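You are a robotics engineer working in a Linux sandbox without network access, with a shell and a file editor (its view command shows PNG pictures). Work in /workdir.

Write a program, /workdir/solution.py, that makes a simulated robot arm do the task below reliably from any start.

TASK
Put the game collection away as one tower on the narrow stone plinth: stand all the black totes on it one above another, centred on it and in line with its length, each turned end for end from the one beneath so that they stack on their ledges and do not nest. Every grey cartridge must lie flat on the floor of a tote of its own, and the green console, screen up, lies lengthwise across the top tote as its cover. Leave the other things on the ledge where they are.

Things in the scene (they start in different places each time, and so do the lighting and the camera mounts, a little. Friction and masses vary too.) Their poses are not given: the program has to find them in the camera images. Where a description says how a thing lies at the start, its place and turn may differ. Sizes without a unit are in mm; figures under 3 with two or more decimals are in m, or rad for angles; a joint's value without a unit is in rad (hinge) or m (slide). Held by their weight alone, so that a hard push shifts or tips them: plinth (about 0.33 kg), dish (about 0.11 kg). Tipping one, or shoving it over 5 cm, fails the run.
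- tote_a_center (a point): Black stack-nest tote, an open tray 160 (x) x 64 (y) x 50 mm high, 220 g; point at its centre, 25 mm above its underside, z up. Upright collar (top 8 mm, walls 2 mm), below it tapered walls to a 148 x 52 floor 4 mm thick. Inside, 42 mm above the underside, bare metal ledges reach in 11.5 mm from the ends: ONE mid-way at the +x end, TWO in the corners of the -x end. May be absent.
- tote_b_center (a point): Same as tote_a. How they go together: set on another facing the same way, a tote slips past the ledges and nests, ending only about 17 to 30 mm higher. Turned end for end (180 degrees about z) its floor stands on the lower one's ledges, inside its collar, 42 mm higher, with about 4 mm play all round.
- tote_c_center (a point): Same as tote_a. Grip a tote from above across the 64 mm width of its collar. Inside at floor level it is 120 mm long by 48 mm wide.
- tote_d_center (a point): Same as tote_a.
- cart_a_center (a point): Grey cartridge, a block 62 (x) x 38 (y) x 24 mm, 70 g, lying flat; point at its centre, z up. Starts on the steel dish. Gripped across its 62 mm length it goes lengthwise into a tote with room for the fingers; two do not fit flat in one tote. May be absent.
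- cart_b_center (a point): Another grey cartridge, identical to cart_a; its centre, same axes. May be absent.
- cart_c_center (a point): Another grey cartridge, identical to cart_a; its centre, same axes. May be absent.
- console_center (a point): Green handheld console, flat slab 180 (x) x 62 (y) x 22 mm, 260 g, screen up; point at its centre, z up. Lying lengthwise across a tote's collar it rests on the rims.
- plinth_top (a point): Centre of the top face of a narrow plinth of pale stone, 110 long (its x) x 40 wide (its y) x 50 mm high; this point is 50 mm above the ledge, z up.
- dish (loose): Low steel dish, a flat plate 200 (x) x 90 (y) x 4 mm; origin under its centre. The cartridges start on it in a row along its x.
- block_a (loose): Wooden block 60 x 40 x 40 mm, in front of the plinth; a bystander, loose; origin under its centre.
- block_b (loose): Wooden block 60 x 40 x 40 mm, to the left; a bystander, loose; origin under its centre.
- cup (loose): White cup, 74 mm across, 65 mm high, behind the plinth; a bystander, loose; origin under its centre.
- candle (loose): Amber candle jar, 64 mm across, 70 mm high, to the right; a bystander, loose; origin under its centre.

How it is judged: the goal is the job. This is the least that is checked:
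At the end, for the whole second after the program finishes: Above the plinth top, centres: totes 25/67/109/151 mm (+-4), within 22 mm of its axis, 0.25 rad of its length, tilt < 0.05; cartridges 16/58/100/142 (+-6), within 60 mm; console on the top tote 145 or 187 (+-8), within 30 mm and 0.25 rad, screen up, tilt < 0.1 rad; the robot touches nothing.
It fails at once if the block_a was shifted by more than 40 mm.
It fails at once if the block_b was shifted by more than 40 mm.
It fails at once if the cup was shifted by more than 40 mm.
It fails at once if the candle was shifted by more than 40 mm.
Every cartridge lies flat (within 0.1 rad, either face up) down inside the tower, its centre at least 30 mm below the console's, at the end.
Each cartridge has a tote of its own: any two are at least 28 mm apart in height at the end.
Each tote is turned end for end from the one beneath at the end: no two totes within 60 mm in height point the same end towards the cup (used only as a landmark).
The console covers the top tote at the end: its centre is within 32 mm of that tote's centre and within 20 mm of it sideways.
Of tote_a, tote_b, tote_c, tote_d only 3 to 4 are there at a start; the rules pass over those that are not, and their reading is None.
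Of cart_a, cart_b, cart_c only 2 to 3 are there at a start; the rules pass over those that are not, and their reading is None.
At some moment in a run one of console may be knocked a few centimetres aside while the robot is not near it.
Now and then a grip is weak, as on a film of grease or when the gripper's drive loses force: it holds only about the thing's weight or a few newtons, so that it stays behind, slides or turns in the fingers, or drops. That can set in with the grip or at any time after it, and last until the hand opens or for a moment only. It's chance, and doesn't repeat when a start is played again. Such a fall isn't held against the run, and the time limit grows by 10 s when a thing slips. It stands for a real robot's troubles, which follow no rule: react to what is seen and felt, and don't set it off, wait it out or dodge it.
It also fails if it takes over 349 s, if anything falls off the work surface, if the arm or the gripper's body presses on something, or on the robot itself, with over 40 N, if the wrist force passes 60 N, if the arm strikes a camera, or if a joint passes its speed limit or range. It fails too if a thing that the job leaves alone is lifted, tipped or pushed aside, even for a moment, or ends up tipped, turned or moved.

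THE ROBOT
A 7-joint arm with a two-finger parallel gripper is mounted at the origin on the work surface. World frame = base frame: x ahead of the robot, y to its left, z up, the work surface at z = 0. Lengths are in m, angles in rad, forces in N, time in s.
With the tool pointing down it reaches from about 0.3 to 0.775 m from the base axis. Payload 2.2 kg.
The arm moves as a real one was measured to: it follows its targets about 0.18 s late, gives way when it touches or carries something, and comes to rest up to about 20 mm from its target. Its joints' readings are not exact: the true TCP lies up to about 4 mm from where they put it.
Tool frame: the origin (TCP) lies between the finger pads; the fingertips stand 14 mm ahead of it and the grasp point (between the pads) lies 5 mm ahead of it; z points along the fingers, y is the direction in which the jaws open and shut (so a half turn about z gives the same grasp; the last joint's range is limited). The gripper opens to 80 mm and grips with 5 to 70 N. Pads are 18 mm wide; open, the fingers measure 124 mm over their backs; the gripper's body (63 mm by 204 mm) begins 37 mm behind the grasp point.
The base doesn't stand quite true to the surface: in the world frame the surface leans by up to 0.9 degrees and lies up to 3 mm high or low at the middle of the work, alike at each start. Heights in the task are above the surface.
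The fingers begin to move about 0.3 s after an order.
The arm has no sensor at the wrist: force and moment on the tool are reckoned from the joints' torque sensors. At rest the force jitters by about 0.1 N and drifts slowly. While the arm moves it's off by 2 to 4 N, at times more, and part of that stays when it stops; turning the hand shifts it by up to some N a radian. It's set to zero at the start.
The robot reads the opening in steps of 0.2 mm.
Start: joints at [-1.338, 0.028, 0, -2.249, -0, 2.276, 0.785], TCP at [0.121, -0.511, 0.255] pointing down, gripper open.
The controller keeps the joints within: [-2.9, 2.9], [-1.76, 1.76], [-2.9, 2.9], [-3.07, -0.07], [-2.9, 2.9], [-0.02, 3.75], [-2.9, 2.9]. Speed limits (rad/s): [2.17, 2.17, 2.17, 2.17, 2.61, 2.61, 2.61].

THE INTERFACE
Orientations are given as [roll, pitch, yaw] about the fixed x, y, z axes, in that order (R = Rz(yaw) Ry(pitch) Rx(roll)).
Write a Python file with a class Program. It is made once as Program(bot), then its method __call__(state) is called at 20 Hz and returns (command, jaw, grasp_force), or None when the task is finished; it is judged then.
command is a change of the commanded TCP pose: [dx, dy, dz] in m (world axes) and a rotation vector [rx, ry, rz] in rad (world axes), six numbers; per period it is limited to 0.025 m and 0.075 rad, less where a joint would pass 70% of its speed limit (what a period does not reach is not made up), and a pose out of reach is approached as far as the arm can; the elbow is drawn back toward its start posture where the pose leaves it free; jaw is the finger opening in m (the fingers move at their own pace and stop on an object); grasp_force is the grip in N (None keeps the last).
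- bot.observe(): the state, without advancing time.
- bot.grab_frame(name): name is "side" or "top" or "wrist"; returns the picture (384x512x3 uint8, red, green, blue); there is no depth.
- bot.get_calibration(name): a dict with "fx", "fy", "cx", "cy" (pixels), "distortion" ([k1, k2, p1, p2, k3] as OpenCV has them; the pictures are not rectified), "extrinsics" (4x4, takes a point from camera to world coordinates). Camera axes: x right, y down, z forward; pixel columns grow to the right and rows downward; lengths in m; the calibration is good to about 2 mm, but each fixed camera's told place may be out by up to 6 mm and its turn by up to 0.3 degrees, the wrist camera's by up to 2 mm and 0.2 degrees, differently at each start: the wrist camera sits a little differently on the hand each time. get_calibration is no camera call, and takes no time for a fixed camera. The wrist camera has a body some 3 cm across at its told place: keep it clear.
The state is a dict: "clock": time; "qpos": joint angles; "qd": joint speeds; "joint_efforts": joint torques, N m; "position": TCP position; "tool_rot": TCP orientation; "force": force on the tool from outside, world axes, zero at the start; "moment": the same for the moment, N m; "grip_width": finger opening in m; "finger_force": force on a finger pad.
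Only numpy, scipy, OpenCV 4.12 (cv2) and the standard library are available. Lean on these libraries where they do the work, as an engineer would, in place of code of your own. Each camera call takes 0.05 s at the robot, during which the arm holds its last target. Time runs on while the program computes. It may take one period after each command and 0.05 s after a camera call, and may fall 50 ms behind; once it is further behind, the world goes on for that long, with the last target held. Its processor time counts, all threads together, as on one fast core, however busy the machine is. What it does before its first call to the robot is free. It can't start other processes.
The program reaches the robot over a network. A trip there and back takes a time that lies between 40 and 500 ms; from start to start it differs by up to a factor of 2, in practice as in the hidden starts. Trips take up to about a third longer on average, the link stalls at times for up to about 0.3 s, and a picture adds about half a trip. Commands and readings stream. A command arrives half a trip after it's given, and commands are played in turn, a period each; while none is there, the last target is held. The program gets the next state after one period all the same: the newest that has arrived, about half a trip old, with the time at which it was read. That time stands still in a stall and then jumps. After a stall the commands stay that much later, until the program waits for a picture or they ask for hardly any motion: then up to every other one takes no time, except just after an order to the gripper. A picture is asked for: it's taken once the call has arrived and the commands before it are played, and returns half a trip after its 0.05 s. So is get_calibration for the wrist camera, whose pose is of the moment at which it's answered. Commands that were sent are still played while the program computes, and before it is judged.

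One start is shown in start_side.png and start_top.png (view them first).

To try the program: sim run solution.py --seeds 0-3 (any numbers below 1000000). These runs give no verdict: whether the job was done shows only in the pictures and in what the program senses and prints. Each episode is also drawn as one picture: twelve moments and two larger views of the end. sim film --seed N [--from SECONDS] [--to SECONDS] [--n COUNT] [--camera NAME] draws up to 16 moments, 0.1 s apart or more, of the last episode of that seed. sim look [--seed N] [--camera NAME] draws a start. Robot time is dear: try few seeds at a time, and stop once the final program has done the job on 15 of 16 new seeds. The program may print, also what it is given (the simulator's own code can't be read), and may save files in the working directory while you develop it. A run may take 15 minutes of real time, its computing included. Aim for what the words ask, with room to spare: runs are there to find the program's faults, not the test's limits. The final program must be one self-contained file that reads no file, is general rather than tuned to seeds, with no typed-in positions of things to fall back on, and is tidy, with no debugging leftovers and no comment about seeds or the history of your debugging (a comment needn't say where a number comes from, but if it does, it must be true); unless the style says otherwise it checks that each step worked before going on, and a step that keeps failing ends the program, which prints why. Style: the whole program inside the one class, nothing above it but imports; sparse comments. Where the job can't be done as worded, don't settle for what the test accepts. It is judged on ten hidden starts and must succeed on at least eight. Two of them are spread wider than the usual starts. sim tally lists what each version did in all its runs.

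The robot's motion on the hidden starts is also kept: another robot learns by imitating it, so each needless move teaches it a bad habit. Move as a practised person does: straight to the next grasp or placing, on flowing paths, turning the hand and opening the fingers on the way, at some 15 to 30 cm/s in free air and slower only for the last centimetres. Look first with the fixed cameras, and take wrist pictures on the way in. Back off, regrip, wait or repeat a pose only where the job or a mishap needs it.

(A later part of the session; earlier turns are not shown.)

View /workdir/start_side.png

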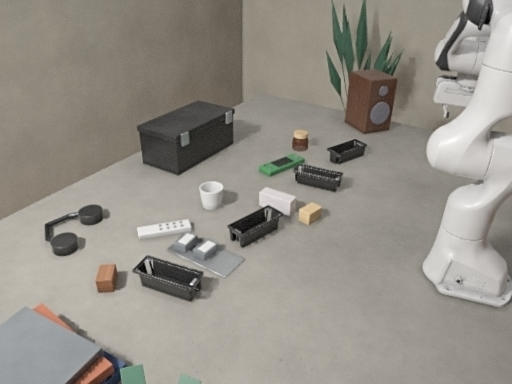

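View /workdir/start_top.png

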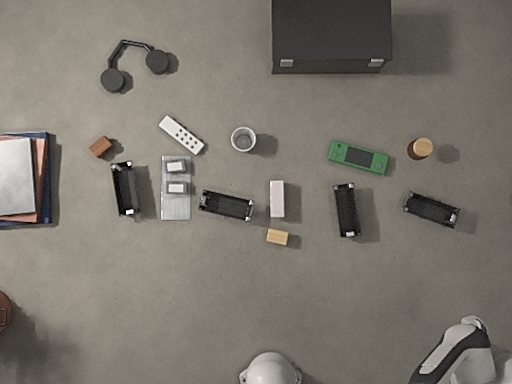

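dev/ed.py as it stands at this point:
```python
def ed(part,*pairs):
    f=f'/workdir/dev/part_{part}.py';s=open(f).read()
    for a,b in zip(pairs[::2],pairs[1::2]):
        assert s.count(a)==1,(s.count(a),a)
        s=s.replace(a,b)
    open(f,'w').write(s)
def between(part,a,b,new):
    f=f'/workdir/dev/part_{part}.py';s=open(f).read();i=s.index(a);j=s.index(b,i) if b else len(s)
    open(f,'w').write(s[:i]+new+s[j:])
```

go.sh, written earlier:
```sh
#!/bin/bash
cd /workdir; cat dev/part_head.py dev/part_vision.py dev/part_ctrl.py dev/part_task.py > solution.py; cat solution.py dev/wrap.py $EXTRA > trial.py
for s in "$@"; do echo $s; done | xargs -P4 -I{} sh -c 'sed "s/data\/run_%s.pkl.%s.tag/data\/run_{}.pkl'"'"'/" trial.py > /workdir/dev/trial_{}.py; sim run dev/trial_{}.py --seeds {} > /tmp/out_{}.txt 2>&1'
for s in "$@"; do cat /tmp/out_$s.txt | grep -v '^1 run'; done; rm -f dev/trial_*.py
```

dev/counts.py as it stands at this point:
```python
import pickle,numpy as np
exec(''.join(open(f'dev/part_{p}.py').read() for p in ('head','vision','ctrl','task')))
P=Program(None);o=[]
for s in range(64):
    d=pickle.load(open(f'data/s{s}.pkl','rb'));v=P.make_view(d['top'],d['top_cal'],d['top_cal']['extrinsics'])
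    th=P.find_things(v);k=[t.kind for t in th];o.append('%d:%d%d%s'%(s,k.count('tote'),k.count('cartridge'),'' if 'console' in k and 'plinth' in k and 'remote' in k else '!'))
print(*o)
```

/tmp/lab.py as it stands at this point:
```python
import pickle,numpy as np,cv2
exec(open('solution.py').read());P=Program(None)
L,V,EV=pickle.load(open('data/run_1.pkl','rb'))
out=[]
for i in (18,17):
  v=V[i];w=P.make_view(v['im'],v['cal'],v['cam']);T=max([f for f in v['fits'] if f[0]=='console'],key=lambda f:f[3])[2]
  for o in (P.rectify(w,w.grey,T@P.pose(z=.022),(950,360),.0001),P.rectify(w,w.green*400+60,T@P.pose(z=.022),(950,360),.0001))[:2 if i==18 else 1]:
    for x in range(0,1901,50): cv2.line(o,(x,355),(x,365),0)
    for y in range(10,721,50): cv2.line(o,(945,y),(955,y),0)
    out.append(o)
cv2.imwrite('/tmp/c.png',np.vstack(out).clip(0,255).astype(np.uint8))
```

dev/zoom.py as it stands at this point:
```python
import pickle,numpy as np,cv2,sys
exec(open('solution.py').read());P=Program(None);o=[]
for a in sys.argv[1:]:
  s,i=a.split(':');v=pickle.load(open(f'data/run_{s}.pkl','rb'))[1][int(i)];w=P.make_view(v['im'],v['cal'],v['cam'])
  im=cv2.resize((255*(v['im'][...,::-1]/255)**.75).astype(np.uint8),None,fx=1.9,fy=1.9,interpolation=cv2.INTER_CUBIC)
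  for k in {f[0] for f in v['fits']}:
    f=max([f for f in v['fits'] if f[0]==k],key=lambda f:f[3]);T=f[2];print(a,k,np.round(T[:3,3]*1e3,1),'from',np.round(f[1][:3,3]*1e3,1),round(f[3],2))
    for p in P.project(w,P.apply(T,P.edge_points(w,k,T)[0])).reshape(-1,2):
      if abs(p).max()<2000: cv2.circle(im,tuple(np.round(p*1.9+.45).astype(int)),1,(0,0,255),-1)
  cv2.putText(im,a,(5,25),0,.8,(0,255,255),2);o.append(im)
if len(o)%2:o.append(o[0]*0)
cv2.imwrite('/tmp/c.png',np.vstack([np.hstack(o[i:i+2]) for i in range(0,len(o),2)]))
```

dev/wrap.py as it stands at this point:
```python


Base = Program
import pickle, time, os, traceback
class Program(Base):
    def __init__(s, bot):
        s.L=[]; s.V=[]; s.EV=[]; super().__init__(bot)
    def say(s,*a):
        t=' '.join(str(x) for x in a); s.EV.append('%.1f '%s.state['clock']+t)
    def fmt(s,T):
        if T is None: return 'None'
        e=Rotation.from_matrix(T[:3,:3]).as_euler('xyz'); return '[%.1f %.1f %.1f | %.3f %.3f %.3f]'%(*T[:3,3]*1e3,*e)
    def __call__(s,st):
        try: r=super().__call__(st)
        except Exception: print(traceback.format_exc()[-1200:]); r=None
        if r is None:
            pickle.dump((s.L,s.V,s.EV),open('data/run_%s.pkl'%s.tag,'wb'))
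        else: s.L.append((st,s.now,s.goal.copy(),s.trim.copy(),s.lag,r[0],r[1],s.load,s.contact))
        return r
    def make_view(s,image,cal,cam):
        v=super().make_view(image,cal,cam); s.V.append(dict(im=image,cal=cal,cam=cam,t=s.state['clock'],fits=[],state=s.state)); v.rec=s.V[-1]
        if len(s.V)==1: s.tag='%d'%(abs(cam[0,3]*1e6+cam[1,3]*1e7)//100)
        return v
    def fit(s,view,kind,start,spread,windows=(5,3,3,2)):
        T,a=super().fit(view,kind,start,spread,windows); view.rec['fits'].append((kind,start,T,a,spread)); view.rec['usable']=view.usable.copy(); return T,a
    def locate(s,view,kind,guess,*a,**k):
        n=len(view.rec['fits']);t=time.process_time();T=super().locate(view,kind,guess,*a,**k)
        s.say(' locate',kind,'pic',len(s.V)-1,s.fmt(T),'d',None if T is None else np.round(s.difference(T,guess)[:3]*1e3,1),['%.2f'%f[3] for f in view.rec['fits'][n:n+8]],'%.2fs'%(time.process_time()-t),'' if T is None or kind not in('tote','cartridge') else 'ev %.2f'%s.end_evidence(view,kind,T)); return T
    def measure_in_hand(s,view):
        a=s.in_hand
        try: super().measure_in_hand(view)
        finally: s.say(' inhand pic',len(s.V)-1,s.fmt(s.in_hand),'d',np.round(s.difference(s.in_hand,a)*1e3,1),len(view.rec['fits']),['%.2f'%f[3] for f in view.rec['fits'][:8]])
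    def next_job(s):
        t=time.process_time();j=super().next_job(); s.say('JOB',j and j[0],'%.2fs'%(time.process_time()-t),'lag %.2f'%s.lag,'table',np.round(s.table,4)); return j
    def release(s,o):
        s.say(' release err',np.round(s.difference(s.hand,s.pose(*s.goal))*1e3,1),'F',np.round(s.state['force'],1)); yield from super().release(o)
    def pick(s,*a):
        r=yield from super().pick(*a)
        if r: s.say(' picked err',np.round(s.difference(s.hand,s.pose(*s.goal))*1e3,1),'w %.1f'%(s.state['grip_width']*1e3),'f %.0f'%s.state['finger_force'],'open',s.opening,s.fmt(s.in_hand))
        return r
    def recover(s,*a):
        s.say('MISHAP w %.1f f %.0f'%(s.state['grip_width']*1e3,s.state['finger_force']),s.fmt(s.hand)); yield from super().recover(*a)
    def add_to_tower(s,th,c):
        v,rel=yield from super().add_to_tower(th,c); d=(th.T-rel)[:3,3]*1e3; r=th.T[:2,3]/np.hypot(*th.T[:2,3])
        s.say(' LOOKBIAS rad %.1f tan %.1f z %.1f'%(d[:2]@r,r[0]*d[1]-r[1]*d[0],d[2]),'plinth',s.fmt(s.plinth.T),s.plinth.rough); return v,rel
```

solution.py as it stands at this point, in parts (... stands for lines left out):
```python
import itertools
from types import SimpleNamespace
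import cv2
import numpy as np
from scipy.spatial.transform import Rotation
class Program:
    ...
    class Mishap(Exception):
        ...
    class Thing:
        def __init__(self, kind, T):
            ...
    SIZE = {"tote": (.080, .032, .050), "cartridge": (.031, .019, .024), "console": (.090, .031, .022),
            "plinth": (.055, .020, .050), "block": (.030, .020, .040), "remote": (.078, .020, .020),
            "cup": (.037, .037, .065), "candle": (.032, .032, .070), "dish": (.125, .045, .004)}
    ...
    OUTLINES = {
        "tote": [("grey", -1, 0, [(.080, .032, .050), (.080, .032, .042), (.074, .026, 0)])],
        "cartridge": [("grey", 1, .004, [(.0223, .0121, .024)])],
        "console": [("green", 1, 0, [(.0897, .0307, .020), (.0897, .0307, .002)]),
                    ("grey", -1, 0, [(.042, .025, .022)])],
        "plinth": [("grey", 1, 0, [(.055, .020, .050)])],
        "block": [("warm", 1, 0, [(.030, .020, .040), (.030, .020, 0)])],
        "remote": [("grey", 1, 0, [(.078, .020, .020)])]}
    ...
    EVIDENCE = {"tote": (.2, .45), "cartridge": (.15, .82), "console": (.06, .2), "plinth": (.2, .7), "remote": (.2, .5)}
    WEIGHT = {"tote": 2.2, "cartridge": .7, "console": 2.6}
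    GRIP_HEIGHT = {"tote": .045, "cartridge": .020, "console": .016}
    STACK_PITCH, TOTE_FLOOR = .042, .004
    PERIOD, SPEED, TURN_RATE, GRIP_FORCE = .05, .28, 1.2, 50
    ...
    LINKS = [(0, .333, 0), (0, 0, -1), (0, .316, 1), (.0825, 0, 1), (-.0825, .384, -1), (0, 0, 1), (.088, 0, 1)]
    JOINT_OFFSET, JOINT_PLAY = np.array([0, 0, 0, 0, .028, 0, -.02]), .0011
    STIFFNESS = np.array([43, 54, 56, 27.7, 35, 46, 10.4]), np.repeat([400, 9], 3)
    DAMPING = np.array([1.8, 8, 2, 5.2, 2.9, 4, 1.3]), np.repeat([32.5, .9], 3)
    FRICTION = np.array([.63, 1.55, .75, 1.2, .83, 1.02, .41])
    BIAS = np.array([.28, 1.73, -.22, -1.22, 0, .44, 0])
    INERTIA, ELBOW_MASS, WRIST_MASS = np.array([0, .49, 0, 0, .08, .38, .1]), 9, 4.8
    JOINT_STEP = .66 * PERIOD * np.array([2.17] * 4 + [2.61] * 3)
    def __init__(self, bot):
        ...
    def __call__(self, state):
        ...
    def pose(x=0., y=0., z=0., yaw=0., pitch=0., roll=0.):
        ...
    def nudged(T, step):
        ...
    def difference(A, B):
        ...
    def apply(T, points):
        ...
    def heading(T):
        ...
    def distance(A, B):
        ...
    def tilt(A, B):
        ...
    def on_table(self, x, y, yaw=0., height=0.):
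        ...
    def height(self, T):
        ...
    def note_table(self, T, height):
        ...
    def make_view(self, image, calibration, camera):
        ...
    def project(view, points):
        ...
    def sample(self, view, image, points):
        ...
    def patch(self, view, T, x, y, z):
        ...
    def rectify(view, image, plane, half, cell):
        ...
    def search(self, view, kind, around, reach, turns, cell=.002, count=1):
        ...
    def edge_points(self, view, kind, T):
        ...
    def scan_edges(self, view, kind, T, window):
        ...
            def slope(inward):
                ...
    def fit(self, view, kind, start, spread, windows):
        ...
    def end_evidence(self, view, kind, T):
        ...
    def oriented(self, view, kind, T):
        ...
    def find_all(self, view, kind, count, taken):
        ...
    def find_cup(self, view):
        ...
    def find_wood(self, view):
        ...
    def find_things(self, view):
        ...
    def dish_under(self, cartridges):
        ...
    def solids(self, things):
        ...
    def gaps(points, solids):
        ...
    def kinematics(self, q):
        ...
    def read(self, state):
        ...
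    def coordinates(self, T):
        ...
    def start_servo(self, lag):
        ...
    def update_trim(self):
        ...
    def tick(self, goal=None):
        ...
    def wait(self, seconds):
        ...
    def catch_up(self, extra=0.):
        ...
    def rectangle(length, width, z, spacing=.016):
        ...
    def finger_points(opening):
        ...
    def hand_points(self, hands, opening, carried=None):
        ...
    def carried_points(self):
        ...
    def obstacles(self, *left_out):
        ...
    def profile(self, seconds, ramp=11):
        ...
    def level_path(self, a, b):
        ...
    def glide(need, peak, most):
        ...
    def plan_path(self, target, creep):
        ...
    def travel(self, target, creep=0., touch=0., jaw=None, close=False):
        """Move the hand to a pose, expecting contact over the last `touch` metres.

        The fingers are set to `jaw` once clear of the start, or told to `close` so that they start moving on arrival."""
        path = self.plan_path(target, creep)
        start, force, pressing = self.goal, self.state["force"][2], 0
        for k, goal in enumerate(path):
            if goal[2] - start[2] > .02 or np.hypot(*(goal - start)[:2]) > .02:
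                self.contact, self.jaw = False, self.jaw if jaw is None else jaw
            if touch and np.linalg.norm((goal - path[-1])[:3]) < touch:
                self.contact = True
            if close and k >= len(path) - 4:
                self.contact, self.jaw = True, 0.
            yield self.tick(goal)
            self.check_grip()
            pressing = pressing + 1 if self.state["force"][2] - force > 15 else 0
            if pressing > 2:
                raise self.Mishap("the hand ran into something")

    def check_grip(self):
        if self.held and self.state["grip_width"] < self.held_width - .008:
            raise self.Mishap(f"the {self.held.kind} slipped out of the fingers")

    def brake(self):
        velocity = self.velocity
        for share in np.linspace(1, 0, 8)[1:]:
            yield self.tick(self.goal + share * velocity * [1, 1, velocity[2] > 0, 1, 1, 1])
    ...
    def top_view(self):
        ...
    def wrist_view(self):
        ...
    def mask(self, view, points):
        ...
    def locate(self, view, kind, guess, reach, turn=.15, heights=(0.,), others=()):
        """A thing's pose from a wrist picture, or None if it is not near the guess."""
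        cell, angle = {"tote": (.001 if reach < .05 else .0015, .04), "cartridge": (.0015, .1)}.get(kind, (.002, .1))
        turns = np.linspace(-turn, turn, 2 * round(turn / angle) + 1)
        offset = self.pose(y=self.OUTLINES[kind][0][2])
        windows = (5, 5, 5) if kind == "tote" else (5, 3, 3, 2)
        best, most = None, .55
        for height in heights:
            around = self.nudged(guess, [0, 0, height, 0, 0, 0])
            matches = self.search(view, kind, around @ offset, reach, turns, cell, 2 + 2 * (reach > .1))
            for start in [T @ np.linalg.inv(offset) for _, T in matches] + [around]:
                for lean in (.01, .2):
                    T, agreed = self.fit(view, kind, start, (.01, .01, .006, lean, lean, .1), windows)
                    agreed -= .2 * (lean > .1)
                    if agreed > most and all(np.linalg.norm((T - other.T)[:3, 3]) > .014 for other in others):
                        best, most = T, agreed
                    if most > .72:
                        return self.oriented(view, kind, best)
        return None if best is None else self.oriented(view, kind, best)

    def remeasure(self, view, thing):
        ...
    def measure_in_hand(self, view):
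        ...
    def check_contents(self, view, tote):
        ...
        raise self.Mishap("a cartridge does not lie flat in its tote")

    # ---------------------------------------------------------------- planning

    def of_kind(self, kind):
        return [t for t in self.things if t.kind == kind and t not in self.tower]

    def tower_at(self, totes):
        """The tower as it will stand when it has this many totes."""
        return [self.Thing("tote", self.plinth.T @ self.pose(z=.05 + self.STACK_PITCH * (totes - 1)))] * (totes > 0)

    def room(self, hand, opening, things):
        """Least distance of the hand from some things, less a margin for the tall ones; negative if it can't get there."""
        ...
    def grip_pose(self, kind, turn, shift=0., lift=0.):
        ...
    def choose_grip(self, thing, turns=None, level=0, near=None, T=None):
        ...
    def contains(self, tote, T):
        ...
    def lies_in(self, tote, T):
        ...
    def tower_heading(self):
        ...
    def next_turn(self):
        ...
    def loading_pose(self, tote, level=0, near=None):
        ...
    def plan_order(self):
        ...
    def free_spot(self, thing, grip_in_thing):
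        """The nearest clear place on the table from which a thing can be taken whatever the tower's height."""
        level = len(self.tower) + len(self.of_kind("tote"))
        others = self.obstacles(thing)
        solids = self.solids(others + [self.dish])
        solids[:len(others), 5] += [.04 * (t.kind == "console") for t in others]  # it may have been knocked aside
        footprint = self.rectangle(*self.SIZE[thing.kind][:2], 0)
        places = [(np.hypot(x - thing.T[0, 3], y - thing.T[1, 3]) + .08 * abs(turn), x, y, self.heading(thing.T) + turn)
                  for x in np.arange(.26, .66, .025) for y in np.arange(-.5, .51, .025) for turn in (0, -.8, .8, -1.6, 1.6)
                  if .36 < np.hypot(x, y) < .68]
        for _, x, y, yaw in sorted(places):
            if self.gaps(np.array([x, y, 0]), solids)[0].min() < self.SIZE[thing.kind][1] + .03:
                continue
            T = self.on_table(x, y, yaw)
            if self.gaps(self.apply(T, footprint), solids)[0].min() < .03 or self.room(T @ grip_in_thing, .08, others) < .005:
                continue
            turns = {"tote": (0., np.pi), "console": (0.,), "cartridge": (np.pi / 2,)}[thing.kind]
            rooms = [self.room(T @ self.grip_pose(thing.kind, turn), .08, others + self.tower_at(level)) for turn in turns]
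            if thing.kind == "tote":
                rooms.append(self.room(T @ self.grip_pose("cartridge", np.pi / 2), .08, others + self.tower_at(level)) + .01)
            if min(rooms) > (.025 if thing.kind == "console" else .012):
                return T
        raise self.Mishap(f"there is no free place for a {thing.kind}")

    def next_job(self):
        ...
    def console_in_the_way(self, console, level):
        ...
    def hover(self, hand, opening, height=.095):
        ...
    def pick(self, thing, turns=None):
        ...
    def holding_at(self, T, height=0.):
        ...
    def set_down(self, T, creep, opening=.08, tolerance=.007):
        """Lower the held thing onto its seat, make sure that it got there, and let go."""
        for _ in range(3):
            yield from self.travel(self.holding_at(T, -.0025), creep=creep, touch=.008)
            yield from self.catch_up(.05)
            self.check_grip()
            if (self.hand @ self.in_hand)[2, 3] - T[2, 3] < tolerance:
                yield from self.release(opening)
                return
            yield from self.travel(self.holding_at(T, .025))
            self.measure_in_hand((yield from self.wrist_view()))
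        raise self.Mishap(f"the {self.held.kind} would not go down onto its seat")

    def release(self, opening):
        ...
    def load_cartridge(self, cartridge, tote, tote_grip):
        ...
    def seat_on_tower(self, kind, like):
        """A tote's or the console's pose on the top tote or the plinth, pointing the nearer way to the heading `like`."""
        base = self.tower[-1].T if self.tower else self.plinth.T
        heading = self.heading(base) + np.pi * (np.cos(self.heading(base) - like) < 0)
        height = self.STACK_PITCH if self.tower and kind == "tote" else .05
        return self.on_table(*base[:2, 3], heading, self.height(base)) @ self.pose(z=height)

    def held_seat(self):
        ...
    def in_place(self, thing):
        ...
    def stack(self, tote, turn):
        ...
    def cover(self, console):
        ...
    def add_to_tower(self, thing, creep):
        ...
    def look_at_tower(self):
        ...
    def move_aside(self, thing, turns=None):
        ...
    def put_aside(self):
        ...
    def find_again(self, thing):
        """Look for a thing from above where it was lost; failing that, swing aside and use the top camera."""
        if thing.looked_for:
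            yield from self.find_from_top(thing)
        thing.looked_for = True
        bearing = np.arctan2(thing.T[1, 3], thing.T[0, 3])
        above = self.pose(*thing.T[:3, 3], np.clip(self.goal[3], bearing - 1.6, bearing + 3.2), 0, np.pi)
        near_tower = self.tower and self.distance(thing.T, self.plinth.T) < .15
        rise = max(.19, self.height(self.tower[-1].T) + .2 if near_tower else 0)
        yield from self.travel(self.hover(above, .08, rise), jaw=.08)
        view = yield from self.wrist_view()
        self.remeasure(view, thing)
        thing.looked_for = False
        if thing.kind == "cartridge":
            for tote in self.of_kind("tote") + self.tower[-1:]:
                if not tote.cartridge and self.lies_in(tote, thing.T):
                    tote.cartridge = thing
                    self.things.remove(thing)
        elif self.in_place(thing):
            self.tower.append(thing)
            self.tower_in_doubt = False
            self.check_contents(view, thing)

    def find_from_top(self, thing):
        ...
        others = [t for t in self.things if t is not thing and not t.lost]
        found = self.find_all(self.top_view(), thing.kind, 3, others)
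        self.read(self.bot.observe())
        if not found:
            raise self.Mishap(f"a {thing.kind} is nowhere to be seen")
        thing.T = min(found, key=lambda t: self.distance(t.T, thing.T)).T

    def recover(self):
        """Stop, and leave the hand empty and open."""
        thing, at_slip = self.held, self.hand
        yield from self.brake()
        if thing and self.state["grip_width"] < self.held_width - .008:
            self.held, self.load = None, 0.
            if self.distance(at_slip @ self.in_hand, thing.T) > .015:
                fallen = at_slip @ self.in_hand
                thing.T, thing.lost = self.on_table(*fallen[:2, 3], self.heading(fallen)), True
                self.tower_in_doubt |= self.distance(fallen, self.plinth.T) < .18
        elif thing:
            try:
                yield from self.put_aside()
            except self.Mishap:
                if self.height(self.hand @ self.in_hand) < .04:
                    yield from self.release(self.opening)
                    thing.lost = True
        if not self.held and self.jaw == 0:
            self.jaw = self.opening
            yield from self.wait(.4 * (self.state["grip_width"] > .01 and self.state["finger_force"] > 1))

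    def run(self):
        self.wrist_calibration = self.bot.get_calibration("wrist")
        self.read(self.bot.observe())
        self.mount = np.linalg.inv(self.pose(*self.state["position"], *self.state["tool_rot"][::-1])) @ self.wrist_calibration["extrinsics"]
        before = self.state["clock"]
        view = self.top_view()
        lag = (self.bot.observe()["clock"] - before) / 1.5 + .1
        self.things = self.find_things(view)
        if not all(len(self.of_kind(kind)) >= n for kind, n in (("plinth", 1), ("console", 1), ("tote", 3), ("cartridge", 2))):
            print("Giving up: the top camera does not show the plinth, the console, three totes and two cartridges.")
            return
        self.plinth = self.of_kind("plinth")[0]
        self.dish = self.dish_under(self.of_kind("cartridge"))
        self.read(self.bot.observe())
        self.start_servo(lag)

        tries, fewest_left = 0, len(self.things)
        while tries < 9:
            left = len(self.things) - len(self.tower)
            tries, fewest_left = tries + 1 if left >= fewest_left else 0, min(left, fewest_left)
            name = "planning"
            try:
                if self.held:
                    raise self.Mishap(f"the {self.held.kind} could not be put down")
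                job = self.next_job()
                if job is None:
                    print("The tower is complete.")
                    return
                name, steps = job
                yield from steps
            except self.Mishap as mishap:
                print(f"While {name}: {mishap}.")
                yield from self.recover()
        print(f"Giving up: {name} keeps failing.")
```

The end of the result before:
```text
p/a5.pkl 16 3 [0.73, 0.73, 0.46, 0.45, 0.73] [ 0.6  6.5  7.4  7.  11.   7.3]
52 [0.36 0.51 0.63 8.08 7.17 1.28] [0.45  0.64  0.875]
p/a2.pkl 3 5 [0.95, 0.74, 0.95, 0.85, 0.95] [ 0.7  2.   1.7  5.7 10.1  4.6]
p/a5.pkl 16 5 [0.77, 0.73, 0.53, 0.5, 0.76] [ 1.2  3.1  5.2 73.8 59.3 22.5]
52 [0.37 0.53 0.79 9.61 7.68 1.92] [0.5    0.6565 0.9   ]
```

```bash
cd /workdir; cat > /tmp/d.py <<'E'
import pickle,numpy as np,cv2
exec(''.join(open(f'dev/part_{p}.py').read() for p in ('head','vision','ctrl','task')))
P=Program(None);v=pickle.load(open('data/keep/a5.pkl','rb'))[1][16];w=P.make_view(v['im'],v['cal'],v['cam']);G=v['fits'][2][2]
np.set_printoptions(precision=1,suppress=True,linewidth=200);print(w.lit)
for dz in (-.004,0,.004):
  for sc,T in P.search(w,'tote',P.nudged(G,[0,0,dz,0,0,0]),.024,np.arange(-4,5)*.04,.001,2):
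    F,a=P.fit(w,'tote',T,(.01,.01,.006,.01,.01,.1),(5,5,5));print(dz,round(sc,2),P.difference(T,G)*1e3,P.difference(F,G)*1e3,a)
print(G[:3,3]*1e3);s=P.scan_edges(w,'tote',G,5);print(s.miss.reshape(4,-1),s.if_inner.reshape(4,-1),s.trust.reshape(4,-1),sep='\n')
o=P.rectify(w,w.grey,G@P.pose(z=.05),(900,400),.0001);cv2.rectangle(o,(100,80),(1700,720),255);cv2.imwrite('/tmp/c.png',(o*1.6).clip(0,255).astype(np.uint8))
E
python3 /tmp/d.py
```

View /tmp/c.png

```text
161.66667
-0.004 0.71 [ 2.5 -2.  -4.   0.   0.   0. ] [ 3.3 -0.9 -2.  -0.3  1.1 -9.3] 0.637104082107544
0 0.55 [  1.5  -1.7  -0.   -0.4  -0.3 -40. ] [  1.8  -0.4  -1.9   0.    2.3 -29.4] 0.5698792934417725
0.004 0.41 [0.7 1.9 4.  0.  0.  0. ] [ 0.7  1.6 -0.2  0.4 -1.7 -0.8] 0.6522628784179687
[433.1 -82.7   3.1]
[[-2.2 -2.2 -2.2 -2.2 -2.2 -2.2 -2.2 -2.  -2.2 -2.2 -2.5 -2.5 -2.5 -2.8 -2.8 -2.8 -2.8 -2.5 -2.5 -2.5]
 [ 0.   0.  -0.2 -0.5 -0.5 -3.5  0.8  0.8  0.8  0.8  0.8  0.8  0.2  0.2 -0.5 -1.2 -1.5 -0.5 -3.8 -3.8]
 [-0.2 -0.5  0.   0.  -0.2 -0.2 -0.2 -0.2  0.   0.   0.   0.   0.   0.   0.   0.  -0.2  0.   0.   0. ]
 [-0.5 -0.5 -0.5 -0.2 -0.2 -0.2  0.  -0.2  0.2  5.   4.8  5.   4.8  3.   2.8  3.2  1.2  4.5  2.   4.2]]
[[-2.2 -2.2 -2.2 -2.2 -2.2 -2.2 -2.2 -2.  -2.2 -2.2 -2.5 -2.5 -2.5 -2.8 -2.8 -0.3 -0.3 -0.  -2.5 -2.5]
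 [ 0.   0.  -0.2  3.9  3.9 -3.5  0.8  0.8  0.8  0.8  0.8  0.8  4.6  4.6 -0.5 -1.2  2.9 -0.5  0.6  0.6]
 [-0.2 -0.5  0.   0.  -0.2 -0.2 -0.2 -0.2  0.   0.   0.   0.   0.   0.   0.   0.  -0.2  0.   0.   0. ]
 [-0.5 -0.5 -0.5  3.   3.  -0.2  0.  -0.2  0.2  5.   4.8  5.   4.8  3.   2.8  3.2  1.2  4.5  2.   4.2]]
[[1.  1.  1.  1.  1.  1.  1.  1.  1.  1.  1.  1.  1.  1.  1.  1.  1.  1.  1.  1. ]
 [1.  1.  1.  1.  1.  0.3 0.4 0.7 1.  0.7 0.7 0.6 1.  1.  1.  1.  1.  1.  1.  1. ]
 [1.  1.  1.  1.  1.  1.  1.  1.  1.  1.  1.  1.  1.  1.  1.  1.  1.  1.  1.  1. ]
 [1.  1.  1.  1.  1.  1.  0.8 0.5 0.  0.  0.  0.  0.  0.1 0.3 0.  0.  0.1 0.  0. ]]
```

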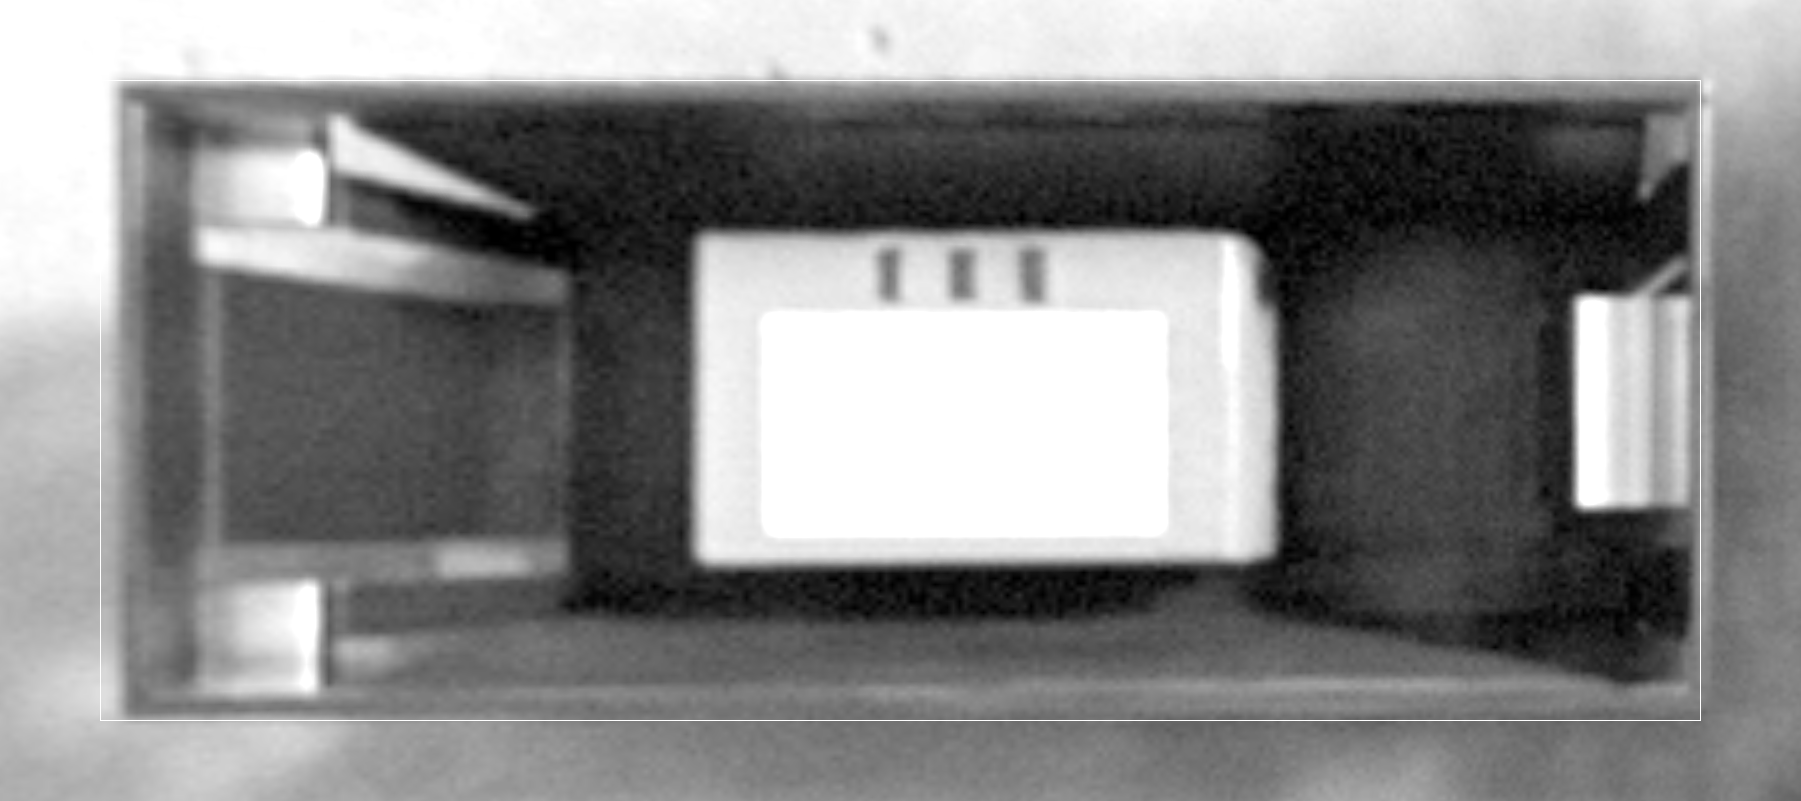

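```bash
cd /workdir/dev; python3 - <<'E'
from ed import *
ed('task','agreed -= .2 * (lean > .1)','agreed -= (.2 if len(heights) > 1 else .27) * (lean > .1)',
'''        if thing.looked_for:
            yield from self.find_from_top(thing)
''','''        if thing.looked_for:
            if thing.rough and len(self.of_kind(thing.kind)) + self.put_away(thing.kind) > self.FEWEST[thing.kind]:
                print(f"What looked like a {thing.kind} from afar is not there.")
                self.things.remove(thing)
                return
            yield from self.find_from_top(thing)
''','''    def tower_at(self''','''    def put_away(self, kind):
        return sum(t.kind == kind for t in self.tower + [t.cartridge for t in self.things if t.cartridge])

    def tower_at(self''','(("plinth", 1), ("console", 1), ("tote", 3), ("cartridge", 2))','self.FEWEST.items()')
ed('head','''    WEIGHT =''','''    FEWEST = {"plinth": 1, "console": 1, "tote": 3, "cartridge": 2}
    WEIGHT =''')
E
cat > brief.py <<'E'
import pickle,sys,re,numpy as np
for s in sys.argv[1:]:
    L,V,EV=pickle.load(open(f'data/run_{s}.pkl','rb'));print('== seed',s,'lag %.2f'%np.median([l[4] for l in L]))
    for e in EV:
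        n=[float(x) for x in re.findall(r'-?\d+\.?\d*',e.split(' d ')[-1].split(']')[0])] if ' d [' in e else []
        q=[float(x) for x in re.findall(r"'(\d\.\d\d)'",e)]
        if 'MISHAP' in e or 'None d' in e or ('JOB' in e and ('mov' in e or 'find' in e or 'check' in e)) or ('inhand' in e and (max(map(abs,n[:3]))>3.2 or len(q)>2)) or ('locate' in e and max(q)<.7): print('  ',e[:175])
    for key in ('picked err','release err'):
        a=np.array([[float(x) for x in e.split('[')[1].split(']')[0].split()] for e in EV if key in e]);print('  ',key,'max',abs(a).max(0),'z min',a[:,2].min())
    print('   tower',*[re.sub(r' +',' ',EV[i-1].split('[')[1].split(']')[0]) for i,e in enumerate(EV) if 'LOOKBIAS' in e],sep='\n      ');print('      plinth',[e for e in EV if 'LOOKBIAS' in e][-1].split('plinth')[1])
    f=np.array([l[0]['finger_force'] for l in L]);w=np.array([l[0]['grip_width'] for l in L]);ld=np.array([l[7] for l in L]);last=-99
    for i in np.where((ld>0)&(f<30))[0]:
        if i-last>20: print('   weak t=%.1f z=%.0f'%(L[i][0]['clock'],L[i][0]['position'][2]*1e3),f[i-2:i+14].round().astype(int),(w[i-2:i+14]*1e3).round().astype(int))
        last=i
E
cd ..; dev/go.sh 18 15 16 19; python3 dev/brief.py 18 15 16 19
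```

```text
seed 18: ran (81.68 s, 0.72 s of it while the program computed)
  peaks (forces smoothed over 0.04 s; joint_speed as a share of its limit): {'wrist_N': 7.18, 'joint_speed': 0.57}
  printed:
    The tower is complete.
seed 18 drawn, picture: /workdir/pics/film_86_18.png
seed 15: ran (112.13 s, 0.71 s of it while the program computed)
  peaks (forces smoothed over 0.04 s; joint_speed as a share of its limit): {'wrist_N': 8.69, 'joint_speed': 0.59}
  printed:
    While stacking a tote: the tote slipped out of the fingers.
    While stacking a tote: the tote slipped out of the fingers.
    The tower is complete.
seed 15 drawn, picture: /workdir/pics/film_84_15.png
seed 16: ran (90.88 s, 0.69 s of it while the program computed)
  peaks (forces smoothed over 0.04 s; joint_speed as a share of its limit): {'wrist_N': 6.87, 'joint_speed': 0.55}
  printed:
    While covering the tower: the console slipped out of the fingers.
    The tower is complete.
seed 16 drawn, picture: /workdir/pics/film_83_16.png
seed 19: ran (78.92 s, 0.67 s of it while the program computed)
  peaks (forces smoothed over 0.04 s; joint_speed as a share of its limit): {'wrist_N': 11.36, 'joint_speed': 0.54}
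  printed:
    The tower is complete.
seed 19 drawn, picture: /workdir/pics/film_85_19.png
== seed 18 lag 0.33
   10.2 JOB moving a cartridge clear 0.06s lag 0.33 table [ 0.0032 -0.0091 -0.0011]
   61.4  locate tote pic 15 [479.6 88.2 -1.2 | 0.009 -0.004 2.113] d [-0.4  7.7 -3.9] ['0.65', '0.63', '0.58', '0.61'] 0.02s ev 3.08
   66.0  inhand pic 16 [4.0 -0.1 47.4 | -3.141 -0.009 -3.139] d [ 4.  -0.1 -3.8 -0.4  9.1  2.4] 3 ['0.56', '0.62', '0.94']
   picked err max [0.9 1.2 1.6 2.4 2.9 4.1] z min -0.4
   release err max [2.  1.2 4.1 3.2 8.  5.2] z min 1.6
   tower
      562.8 -84.8 52.7 | -0.002 0.003 -0.376
      563.8 -86.0 94.2 | 0.010 -0.005 2.764
      566.4 -86.5 136.4 | -0.001 0.001 -0.382
      567.6 -85.4 178.2 | 0.004 -0.005 2.761
      568.4 -85.8 229.4 | 0.004 0.001 2.761
      plinth  [563.0 -85.1 2.5 | 0.005 -0.006 2.758] False
== seed 15 lag 0.33
   10.7 JOB moving a tote clear 0.03s lag 0.32 table [ 0.0014  0.0017 -0.0064]
   19.8 JOB moving a tote clear 0.03s lag 0.32 table [ 0.0024 -0.0028 -0.0035]
   33.7 MISHAP w 50.6 f 0 [502.1 -447.9 77.7 | 3.137 -0.006 0.018]
   90.9 MISHAP w 48.1 f 0 [489.8 473.5 80.6 | -3.138 -0.010 -0.442]
   picked err max [1.3 1.2 2.3 4.7 3.5 5.1] z min -1.0
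   release err max [1.5 1.8 4.6 3.9 5.4 8.2] z min 2.6
   tower
      665.8 65.5 51.5 | 0.003 0.000 2.745
      666.8 64.8 94.0 | -0.004 -0.005 -0.397
      667.2 64.0 135.8 | 0.005 0.002 2.742
      668.5 66.2 177.4 | -0.000 -0.000 -0.397
      668.8 67.9 228.1 | 0.002 0.002 2.749
      plinth  [666.7 63.0 1.3 | 0.005 -0.002 2.733] False
   weak t=33.3 z=54 [50 50 17 11 10 10 10 10 10 10  0  0  0  0  0  0] [64 64 64 64 64 64 64 64 64 64 62 51 41 31 21 11]
   weak t=90.5 z=52 [50 50  8  6  6  6  6  6  6  0  0  0  0  0  0  0] [64 64 64 64 64 64 64 64 64 57 48 35 27 15  7  3]
== seed 16 lag 0.39
   23.8 JOB moving a cartridge clear 0.03s lag 0.39 table [ 0.0026 -0.0129 -0.0045]
   79.9 MISHAP w 53.8 f 0 [668.8 188.6 42.5 | 3.134 -0.000 -0.926]
   picked err max [2.1 1.3 1.7 3.9 3.  4.4] z min -0.1
   release err max [2.3 1.9 5.5 2.8 6.2 6.9] z min 1.4
   tower
      583.1 -108.8 52.2 | -0.004 0.008 -0.150
      584.8 -107.0 94.2 | 0.007 -0.006 2.994
      588.1 -106.4 136.0 | -0.004 0.008 -0.145
      588.5 -106.6 186.4 | 0.006 -0.002 2.992
      plinth  [583.1 -110.3 0.8 | 0.007 -0.014 2.984] False
   weak t=79.4 z=23 [50 50 19 13 13 12 12 12 12 12 12 12  0  0  0  0] [62 62 62 62 62 62 62 62 62 62 62 62 54 45 37 24]
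== seed 19 lag 0.39
   1.1 JOB moving the console clear 0.01s lag 0.36 table [0. 0. 0.]
   picked err max [0.6 1.9 1.5 3.1 2.8 3.7] z min -0.7
   release err max [3.  2.5 5.6 3.5 6.5 4.5] z min 2.4
   tower
      478.7 0.5 51.0 | -0.002 0.005 -0.392
      479.7 2.4 93.8 | 0.003 -0.001 2.747
      481.4 1.4 135.6 | -0.006 0.001 -0.396
      482.7 3.8 185.2 | 0.005 -0.003 2.755
      plinth  [477.8 -0.1 -0.3 | 0.001 -0.005 2.748] False
```

```bash
cd /workdir/dev; python3 - <<'E'
from ed import *
ed('ctrl','''        start, force, pressing = self.goal, self.state["force"][2], 0
''','''        start, force, pressing, weak = self.goal, self.state["force"][2], 0, 0
''','''                raise self.Mishap("the hand ran into something")
''','''                raise self.Mishap("the hand ran into something")
            weak = weak + 1 if self.held and not touch and self.state["finger_force"] < .4 * self.GRIP_FORCE else 0
            if weak > 10 and len(path) - k > 20:
                raise self.Mishap(f"the grip on the {self.held.kind} has gone weak")
''','''    def check_grip(self):
        if self.held and self.state["grip_width"] < self.held_width - .008:
''','''    def dropped(self):
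        return self.held and self.state["grip_width"] < self.held_width - .008

    def check_grip(self):
        if self.dropped():
''')
between('task','    def recover(','    def run(','''    def recover(self):
        """Stop, and leave the hand empty and open."""
        for _ in range(3):
            thing, fallen = self.held, self.held and self.hand @ self.in_hand
            yield from self.brake()
            if self.dropped():
                self.held, self.load = None, 0.
                if self.distance(fallen, thing.T) > .015:
                    thing.T, thing.lost = self.on_table(*fallen[:2, 3], self.heading(fallen)), True
                    self.tower_in_doubt |= self.distance(fallen, self.plinth.T) < .18
            if not self.held:
                break
            try:
                yield from self.put_aside()
            except self.Mishap as mishap:
                print(f"While putting it down: {mishap}.")
                if not self.dropped() and self.height(self.hand @ self.in_hand) < .04:
                    yield from self.release(self.opening)
                    thing.lost = True
        if not self.held and self.jaw == 0:
            self.jaw = self.opening
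            if self.state["finger_force"] > 1:
                yield from self.wait(.4)

''')
ed('task','self.holding_at(T, -.0025)','self.holding_at(T, -.0015)',
'''        return self.on_table(*base[:2, 3], heading, self.height(base)) @ self.pose(z=height)
''','''        to_axis = (self.plinth.T - base)[:2, 3]
        centre = base[:2, 3] + to_axis * min(1, .001 / max(np.hypot(*to_axis), 1e-6))
        return self.on_table(*centre, heading, self.height(base)) @ self.pose(z=height)
''',
'''        places = [(np.hypot(x - thing.T[0, 3], y - thing.T[1, 3]) + .08 * abs(turn), x, y, self.heading(thing.T) + turn)
''','''        here = self.pose(*self.goal) @ np.linalg.inv(grip_in_thing)
        places = [(np.hypot(x - here[0, 3], y - here[1, 3]) + .08 * abs(turn), x, y, self.heading(here) + turn)
''')
E
cat > extra_drop.py <<'E'
Mid=Program
class Program(Mid):
    n=0;plan=None;opened=0;rng=None;drops=0
    def __call__(s,st):
        r=super().__call__(st)
        if r is None: return r
        if s.rng is None: s.rng=np.random.default_rng(int(s.tag))
        if s.held is None: s.n=0;s.plan=None
        else:
            if s.n==0 and s.drops<3 and s.rng.random()<.45: s.plan=s.rng.integers(16,62)
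            s.n+=1
            if s.n==s.plan: s.opened=3;s.drops+=1;s.w=s.held_width+.003;s.say('MISHAP injected',s.held.kind,s.fmt(s.pose(*s.goal)))
        if s.opened: s.opened-=1;return r[0],s.w,r[2]
        return r
E
cd ..; EXTRA=dev/extra_drop.py dev/go.sh 6 7 8 9; python3 dev/brief.py 6 7 8 9
```

```text
seed 6: ran (106.12 s, 1.38 s of it while the program computed)
  peaks (forces smoothed over 0.04 s; joint_speed as a share of its limit): {'wrist_N': 10.99, 'joint_speed': 0.58}
  printed:
    While loading a cartridge: the cartridge slipped out of the fingers.
    While loading a cartridge: the cartridge would not go down onto its seat.
    While putting it down: the cartridge would not go down onto its seat.
    While stacking a tote: the tote slipped out of the fingers.
    The tower is complete.
seed 6 drawn, picture: /workdir/pics/film_89_6.png
seed 7: ran (118.05 s, 1.18 s of it while the program computed)
  peaks (forces smoothed over 0.04 s; joint_speed as a share of its limit): {'wrist_N': 8.34, 'joint_speed': 0.55}
  printed:
    While loading a cartridge: the cartridge slipped out of the fingers.
    While stacking a tote: the tote would not go down onto its seat.
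    While covering the tower: the console slipped out of the fingers.
    While checking the tower: the top of the tower has shifted.
    The tower is complete.
seed 7 drawn, picture: /workdir/pics/film_90_7.png
seed 8: ran (81.96 s, 4.76 s of it while the program computed)
  peaks (forces smoothed over 0.04 s; joint_speed as a share of its limit): {'wrist_N': 6.78, 'joint_speed': 0.48}
  printed:
    While stacking a tote: the tote slipped out of the fingers.
    While stacking a tote: the tote slipped out of the fingers.
    While finding a tote: a tote is not where it was expected.
    While finding a tote: a tote is not where it was expected.
    While finding a tote: a tote is not where it was expected.
    While finding a tote: a tote is not where it was expected.
    While finding a tote: a tote is not where it was expected.
    While finding a tote: a tote is not where it was expected.
    While finding a tote: a tote is not where it was expected.
    While finding a tote: a tote is not where it was expected.
    Giving up: finding a tote keeps failing.
seed 8 drawn, picture: /workdir/pics/film_88_8.png
seed 9: ran (82.37 s, 1.44 s of it while the program computed)
  peaks (forces smoothed over 0.04 s; joint_speed as a share of its limit): {'wrist_N': 32.02, 'joint_speed': 0.6}
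  printed:
    While loading a cartridge: the cartridge slipped out of the fingers.
    While stacking a tote: the tote slipped out of the fingers.
    While stacking a tote: a cartridge does not lie flat in its tote.
    While loading a cartridge: the hand ran into something.
    While loading a cartridge: the hand ran into something.
    While loading a cartridge: the hand ran into something.
    While putting it down: the cartridge slipped out of the fingers.
    While checking the tower: the top of the tower has shifted.
    Giving up: checking the tower keeps failing.
seed 9 drawn, picture: /workdir/pics/film_87_9.png
== seed 6 lag 0.33
   7.7 MISHAP injected cartridge [514.9 303.1 84.9 | -3.141 0.000 0.156]
   8.6 MISHAP w 50.2 f 0 [490.6 376.1 123.7 | -3.138 -0.004 0.762]
   8.9 JOB finding a cartridge 0.00s lag 0.35 table [0.0001 0.0001 0.0005]
   36.9  locate tote pic 9 [475.2 -482.9 -5.6 | -0.009 -0.002 -2.378] d [-5.2  1.3 -2.1] ['0.54', '0.54', '0.31', '0.36'] 0.03s ev 3.54
   45.6 MISHAP w 61.7 f 50 [476.7 -484.9 46.3 | -3.137 0.006 -0.814]
   55.1 JOB finding a cartridge 0.00s lag 0.33 table [-0.0016 -0.0058  0.0083]
   61.8  locate tote pic 18 [474.5 -484.8 -1.4 | -0.006 -0.002 -2.378] d [-0.7 -2.   4.2] ['0.24', '0.34', '0.67', '0.65'] 0.04s ev 3.13
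   63.5 MISHAP injected cartridge [476.1 -487.0 26.2 | -3.138 0.015 -0.808]
   70.5 MISHAP injected tote [469.5 -193.0 157.5 | -3.133 0.003 0.277]
   71.5 MISHAP w 52.2 f 0 [466.2 -56.2 183.9 | 3.140 -0.004 0.030]
   71.9 JOB finding a tote 0.00s lag 0.51 table [-0.0016 -0.0058  0.0083]
   73.6 JOB checking the tower 0.00s lag 0.34 table [-0.0016 -0.0058  0.0083]
   77.2  locate tote pic 22 [417.5 -83.6 -0.9 | -0.008 -0.005 -2.842] d [ 1.2 -2.8  4.1] ['0.61', '0.61', '0.46', '0.66'] 0.03s ev 3.17
   81.0  inhand pic 23 [4.2 -0.1 46.5 | -3.139 -0.015 3.137] d [ 4.3 -0.1 -4.3 -2.1 14.8 -4.8] 3 ['0.60', '0.49', '1.00']
   picked err max [1.1 0.9 1.4 4.  3.4 4. ] z min -0.1
   release err max [1.6 1.9 8.2 3.  6.2 7. ] z min -0.4
   tower
      461.2 57.0 52.6 | 0.005 0.003 -0.140
      462.7 58.6 94.7 | -0.008 -0.002 3.003
      462.4 60.0 136.9 | 0.005 0.006 -0.132
      460.9 60.6 186.7 | -0.004 -0.007 3.014
      plinth  [460.6 57.6 0.0 | -0.004 -0.001 3.008] False
   weak t=8.3 z=101 [50 50  0  0  0  0  0  0  0  0  0  0  0  0  0  0] [62 62 64 64 65 63 59 55 50 45 40 36 31 25 22 14]
   weak t=71.2 z=170 [50 50  0  0  0  0  0  0  0  0  0  0  0  0  0  0] [64 64 64 66 67 65 62 58 52 47 42 38 33 28 23 17]
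== seed 7 lag 0.30
   9.6 MISHAP injected cartridge [320.7 267.6 132.4 | 3.138 -0.003 -0.664]
   10.4 MISHAP w 48.4 f 0 [339.8 252.2 58.8 | 3.134 -0.006 -0.674]
   10.7 JOB finding a cartridge 0.00s lag 0.29 table [ 0.0002 -0.0076  0.0025]
   22.7 JOB checking the tower 0.00s lag 0.30 table [ 0.0002 -0.0076  0.0025]
   68.5 MISHAP w 63.6 f 50 [448.5 117.5 253.7 | 3.133 -0.004 -0.264]
   86.9 MISHAP injected console [513.5 44.7 274.6 | 3.137 0.004 -0.311]
   88.1 MISHAP w 12.7 f 0 [450.4 114.0 278.2 | -3.141 0.001 -0.255]
   88.4 JOB finding a console 0.00s lag 0.31 table [ 0.002  -0.0051 -0.0033]
   89.9  locate console pic 26 [464.6 93.6 227.0 | 0.003 -0.004 2.875] d [ 14.  -20.4 225.1] ['0.18', '0.32', '0.17', '0.20', '0.18', '0.18', '0.21', '0.29'] 0.24s 
   89.9 JOB checking the tower 0.00s lag 0.29 table [ 0.002  -0.0051 -0.0033]
   91.4 MISHAP w 79.9 f 0 [449.0 116.9 322.2 | 3.142 0.001 -0.252]
   91.7 JOB moving the console clear 0.03s lag 0.29 table [ 0.002  -0.0051 -0.0033]
   104.3 MISHAP injected tote [447.1 116.6 236.5 | 3.137 0.010 -0.256]
   picked err max [1.7 0.9 1.8 4.9 2.3 5.5] z min -0.7
   release err max [1.4 1.8 6.7 2.7 5.5 9.2] z min 1.7
   tower
      449.0 116.6 51.3 | -0.002 0.010 -0.257
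      449.4 116.9 93.7 | -0.003 -0.002 2.885
      448.4 116.1 135.3 | 0.000 0.004 -0.260
      448.5 117.0 177.4 | 0.002 -0.007 2.887
      447.0 117.2 177.8 | 0.001 -0.002 2.881
      447.2 117.1 227.0 | 0.002 -0.005 2.884
      plinth  [448.5 115.8 1.0 | -0.001 -0.008 2.888] False
   weak t=10.1 z=104 [50 50  0  0  0  0  0  0  0  0  0  0  0  0  0  0] [62 62 63 64 65 63 59 54 48 44 39 34 29 25 19 14]
   weak t=59.3 z=199 [50 37 18 50 50 50 50 50 50 50 50 50 50 50 50 50] [64 64 64 64 64 64 64 64 64 64 64 64 64 64 64 64]
   weak t=75.7 z=55 [50 33 29 29 29 29 29 29 29 29 29 29 29 29 29 29] [64 64 64 64 64 64 64 64 64 64 64 64 64 64 64 64]
   weak t=87.4 z=274 [50 50  0  0  0  0  0  0  0  0  0  0  0  0  0  0] [62 62 63 64 65 63 59 56 49 44  5  2  1  0  0  0]
   weak t=104.8 z=230 [50 50  0  0  0  0 50 50 50 50 50 50 50 50 50 50] [64 64 65 67 67 65 64 64 64 64 64 64 64 64 64 64]
== seed 8 lag 0.36
   25.1 MISHAP w 54.9 f 0 [338.7 -286.4 72.7 | 3.140 -0.013 -1.345]
   30.8 MISHAP injected tote [535.3 -157.0 161.8 | 3.133 0.007 0.227]
   31.7 MISHAP w 52.9 f 0 [539.0 -158.4 166.3 | 3.130 -0.001 0.225]
   32.1 JOB finding a tote 0.00s lag 0.37 table [ 0.0004 -0.0052 -0.0103]
   33.3  locate tote pic 8 None d None ['0.36', '0.45', '0.23', '0.29', '0.18', '0.19', '0.20', '0.22'] 0.45s 
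   33.3 MISHAP w 70.4 f 0 [536.1 -158.1 187.7 | -3.141 0.003 0.231]
   34.1 JOB finding a tote 0.00s lag 0.37 table [ 0.0004 -0.0052 -0.0103]
   40.0  locate tote pic 10 None d None ['0.47', '0.53', '0.21', '0.37', '0.18', '0.26', '0.24', '0.28'] 0.48s 
   40.0 MISHAP w 79.9 f 0 [484.0 -127.1 193.1 | -3.139 0.003 0.806]
   40.9 JOB finding a tote 0.00s lag 0.36 table [ 0.0004 -0.0052 -0.0103]
   46.6  locate tote pic 12 None d None ['0.43', '0.58', '0.38', '0.39', '0.22', '0.22', '0.32', '0.35'] 0.48s 
   46.6 MISHAP w 79.9 f 0 [484.8 -127.5 193.6 | -3.140 0.003 0.831]
   47.4 JOB finding a tote 0.00s lag 0.36 table [ 0.0004 -0.0052 -0.0103]
   53.2  locate tote pic 14 None d None ['0.47', '0.52', '0.20', '0.23', '0.27', '0.28', '0.09', '0.15'] 0.46s 
   53.2 MISHAP w 79.9 f 0 [484.0 -127.8 194.5 | -3.140 0.003 0.829]
   54.1 JOB finding a tote 0.00s lag 0.37 table [ 0.0004 -0.0052 -0.0103]
   59.9  locate tote pic 16 None d None ['0.45', '0.57', '0.29', '0.33', '0.06', '0.05', '0.07', '0.08'] 0.47s 
   59.9 MISHAP w 79.9 f 0 [484.6 -127.4 193.8 | -3.140 0.003 0.832]
   60.7 JOB finding a tote 0.00s lag 0.36 table [ 0.0004 -0.0052 -0.0103]
   66.6  locate tote pic 18 None d None ['0.48', '0.49', '0.26', '0.41', '0.32', '0.24', '0.09', '0.13'] 0.45s 
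   66.6 MISHAP w 79.9 f 0 [484.8 -128.0 193.5 | -3.140 0.002 0.829]
   67.4 JOB finding a tote 0.00s lag 0.38 table [ 0.0004 -0.0052 -0.0103]
   73.1  locate tote pic 20 None d None ['0.39', '0.58', '0.29', '0.38', '0.17', '0.14', '0.28', '0.24'] 0.45s 
   73.1 MISHAP w 79.9 f 0 [484.6 -128.2 194.0 | -3.140 0.003 0.831]
   73.9 JOB finding a tote 0.00s lag 0.38 table [ 0.0004 -0.0052 -0.0103]
   79.6  locate tote pic 22 None d None ['0.42', '0.53', '0.34', '0.44', '0.10', '0.10', '0.11', '0.13'] 0.46s 
   79.6 MISHAP w 79.9 f 0 [484.0 -127.4 194.1 | -3.140 0.003 0.830]
   picked err max [1.5 1.  2.2 3.8 4.3 5.8] z min 0.3
   release err max [1.  0.4 1.6 1.6 0.  3. ] z min 1.5
   tower
Traceback (most recent call last):
  File "/workdir/dev/brief.py", line 10, in <module>
    print('   tower',*[re.sub(r' +',' ',EV[i-1].split('[')[1].split(']')[0]) for i,e in enumerate(EV) if 'LOOKBIAS' in e],sep='\n      ');print('      plinth',[e for e in EV if 'LOOKBIAS' in e][-1].split('plinth')[1])
                                                                                                                                                               ~~~~~~~~~~~~~~~~~~~~~~~~~~~~~~~~~~^^^^
IndexError: list index out of range
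```

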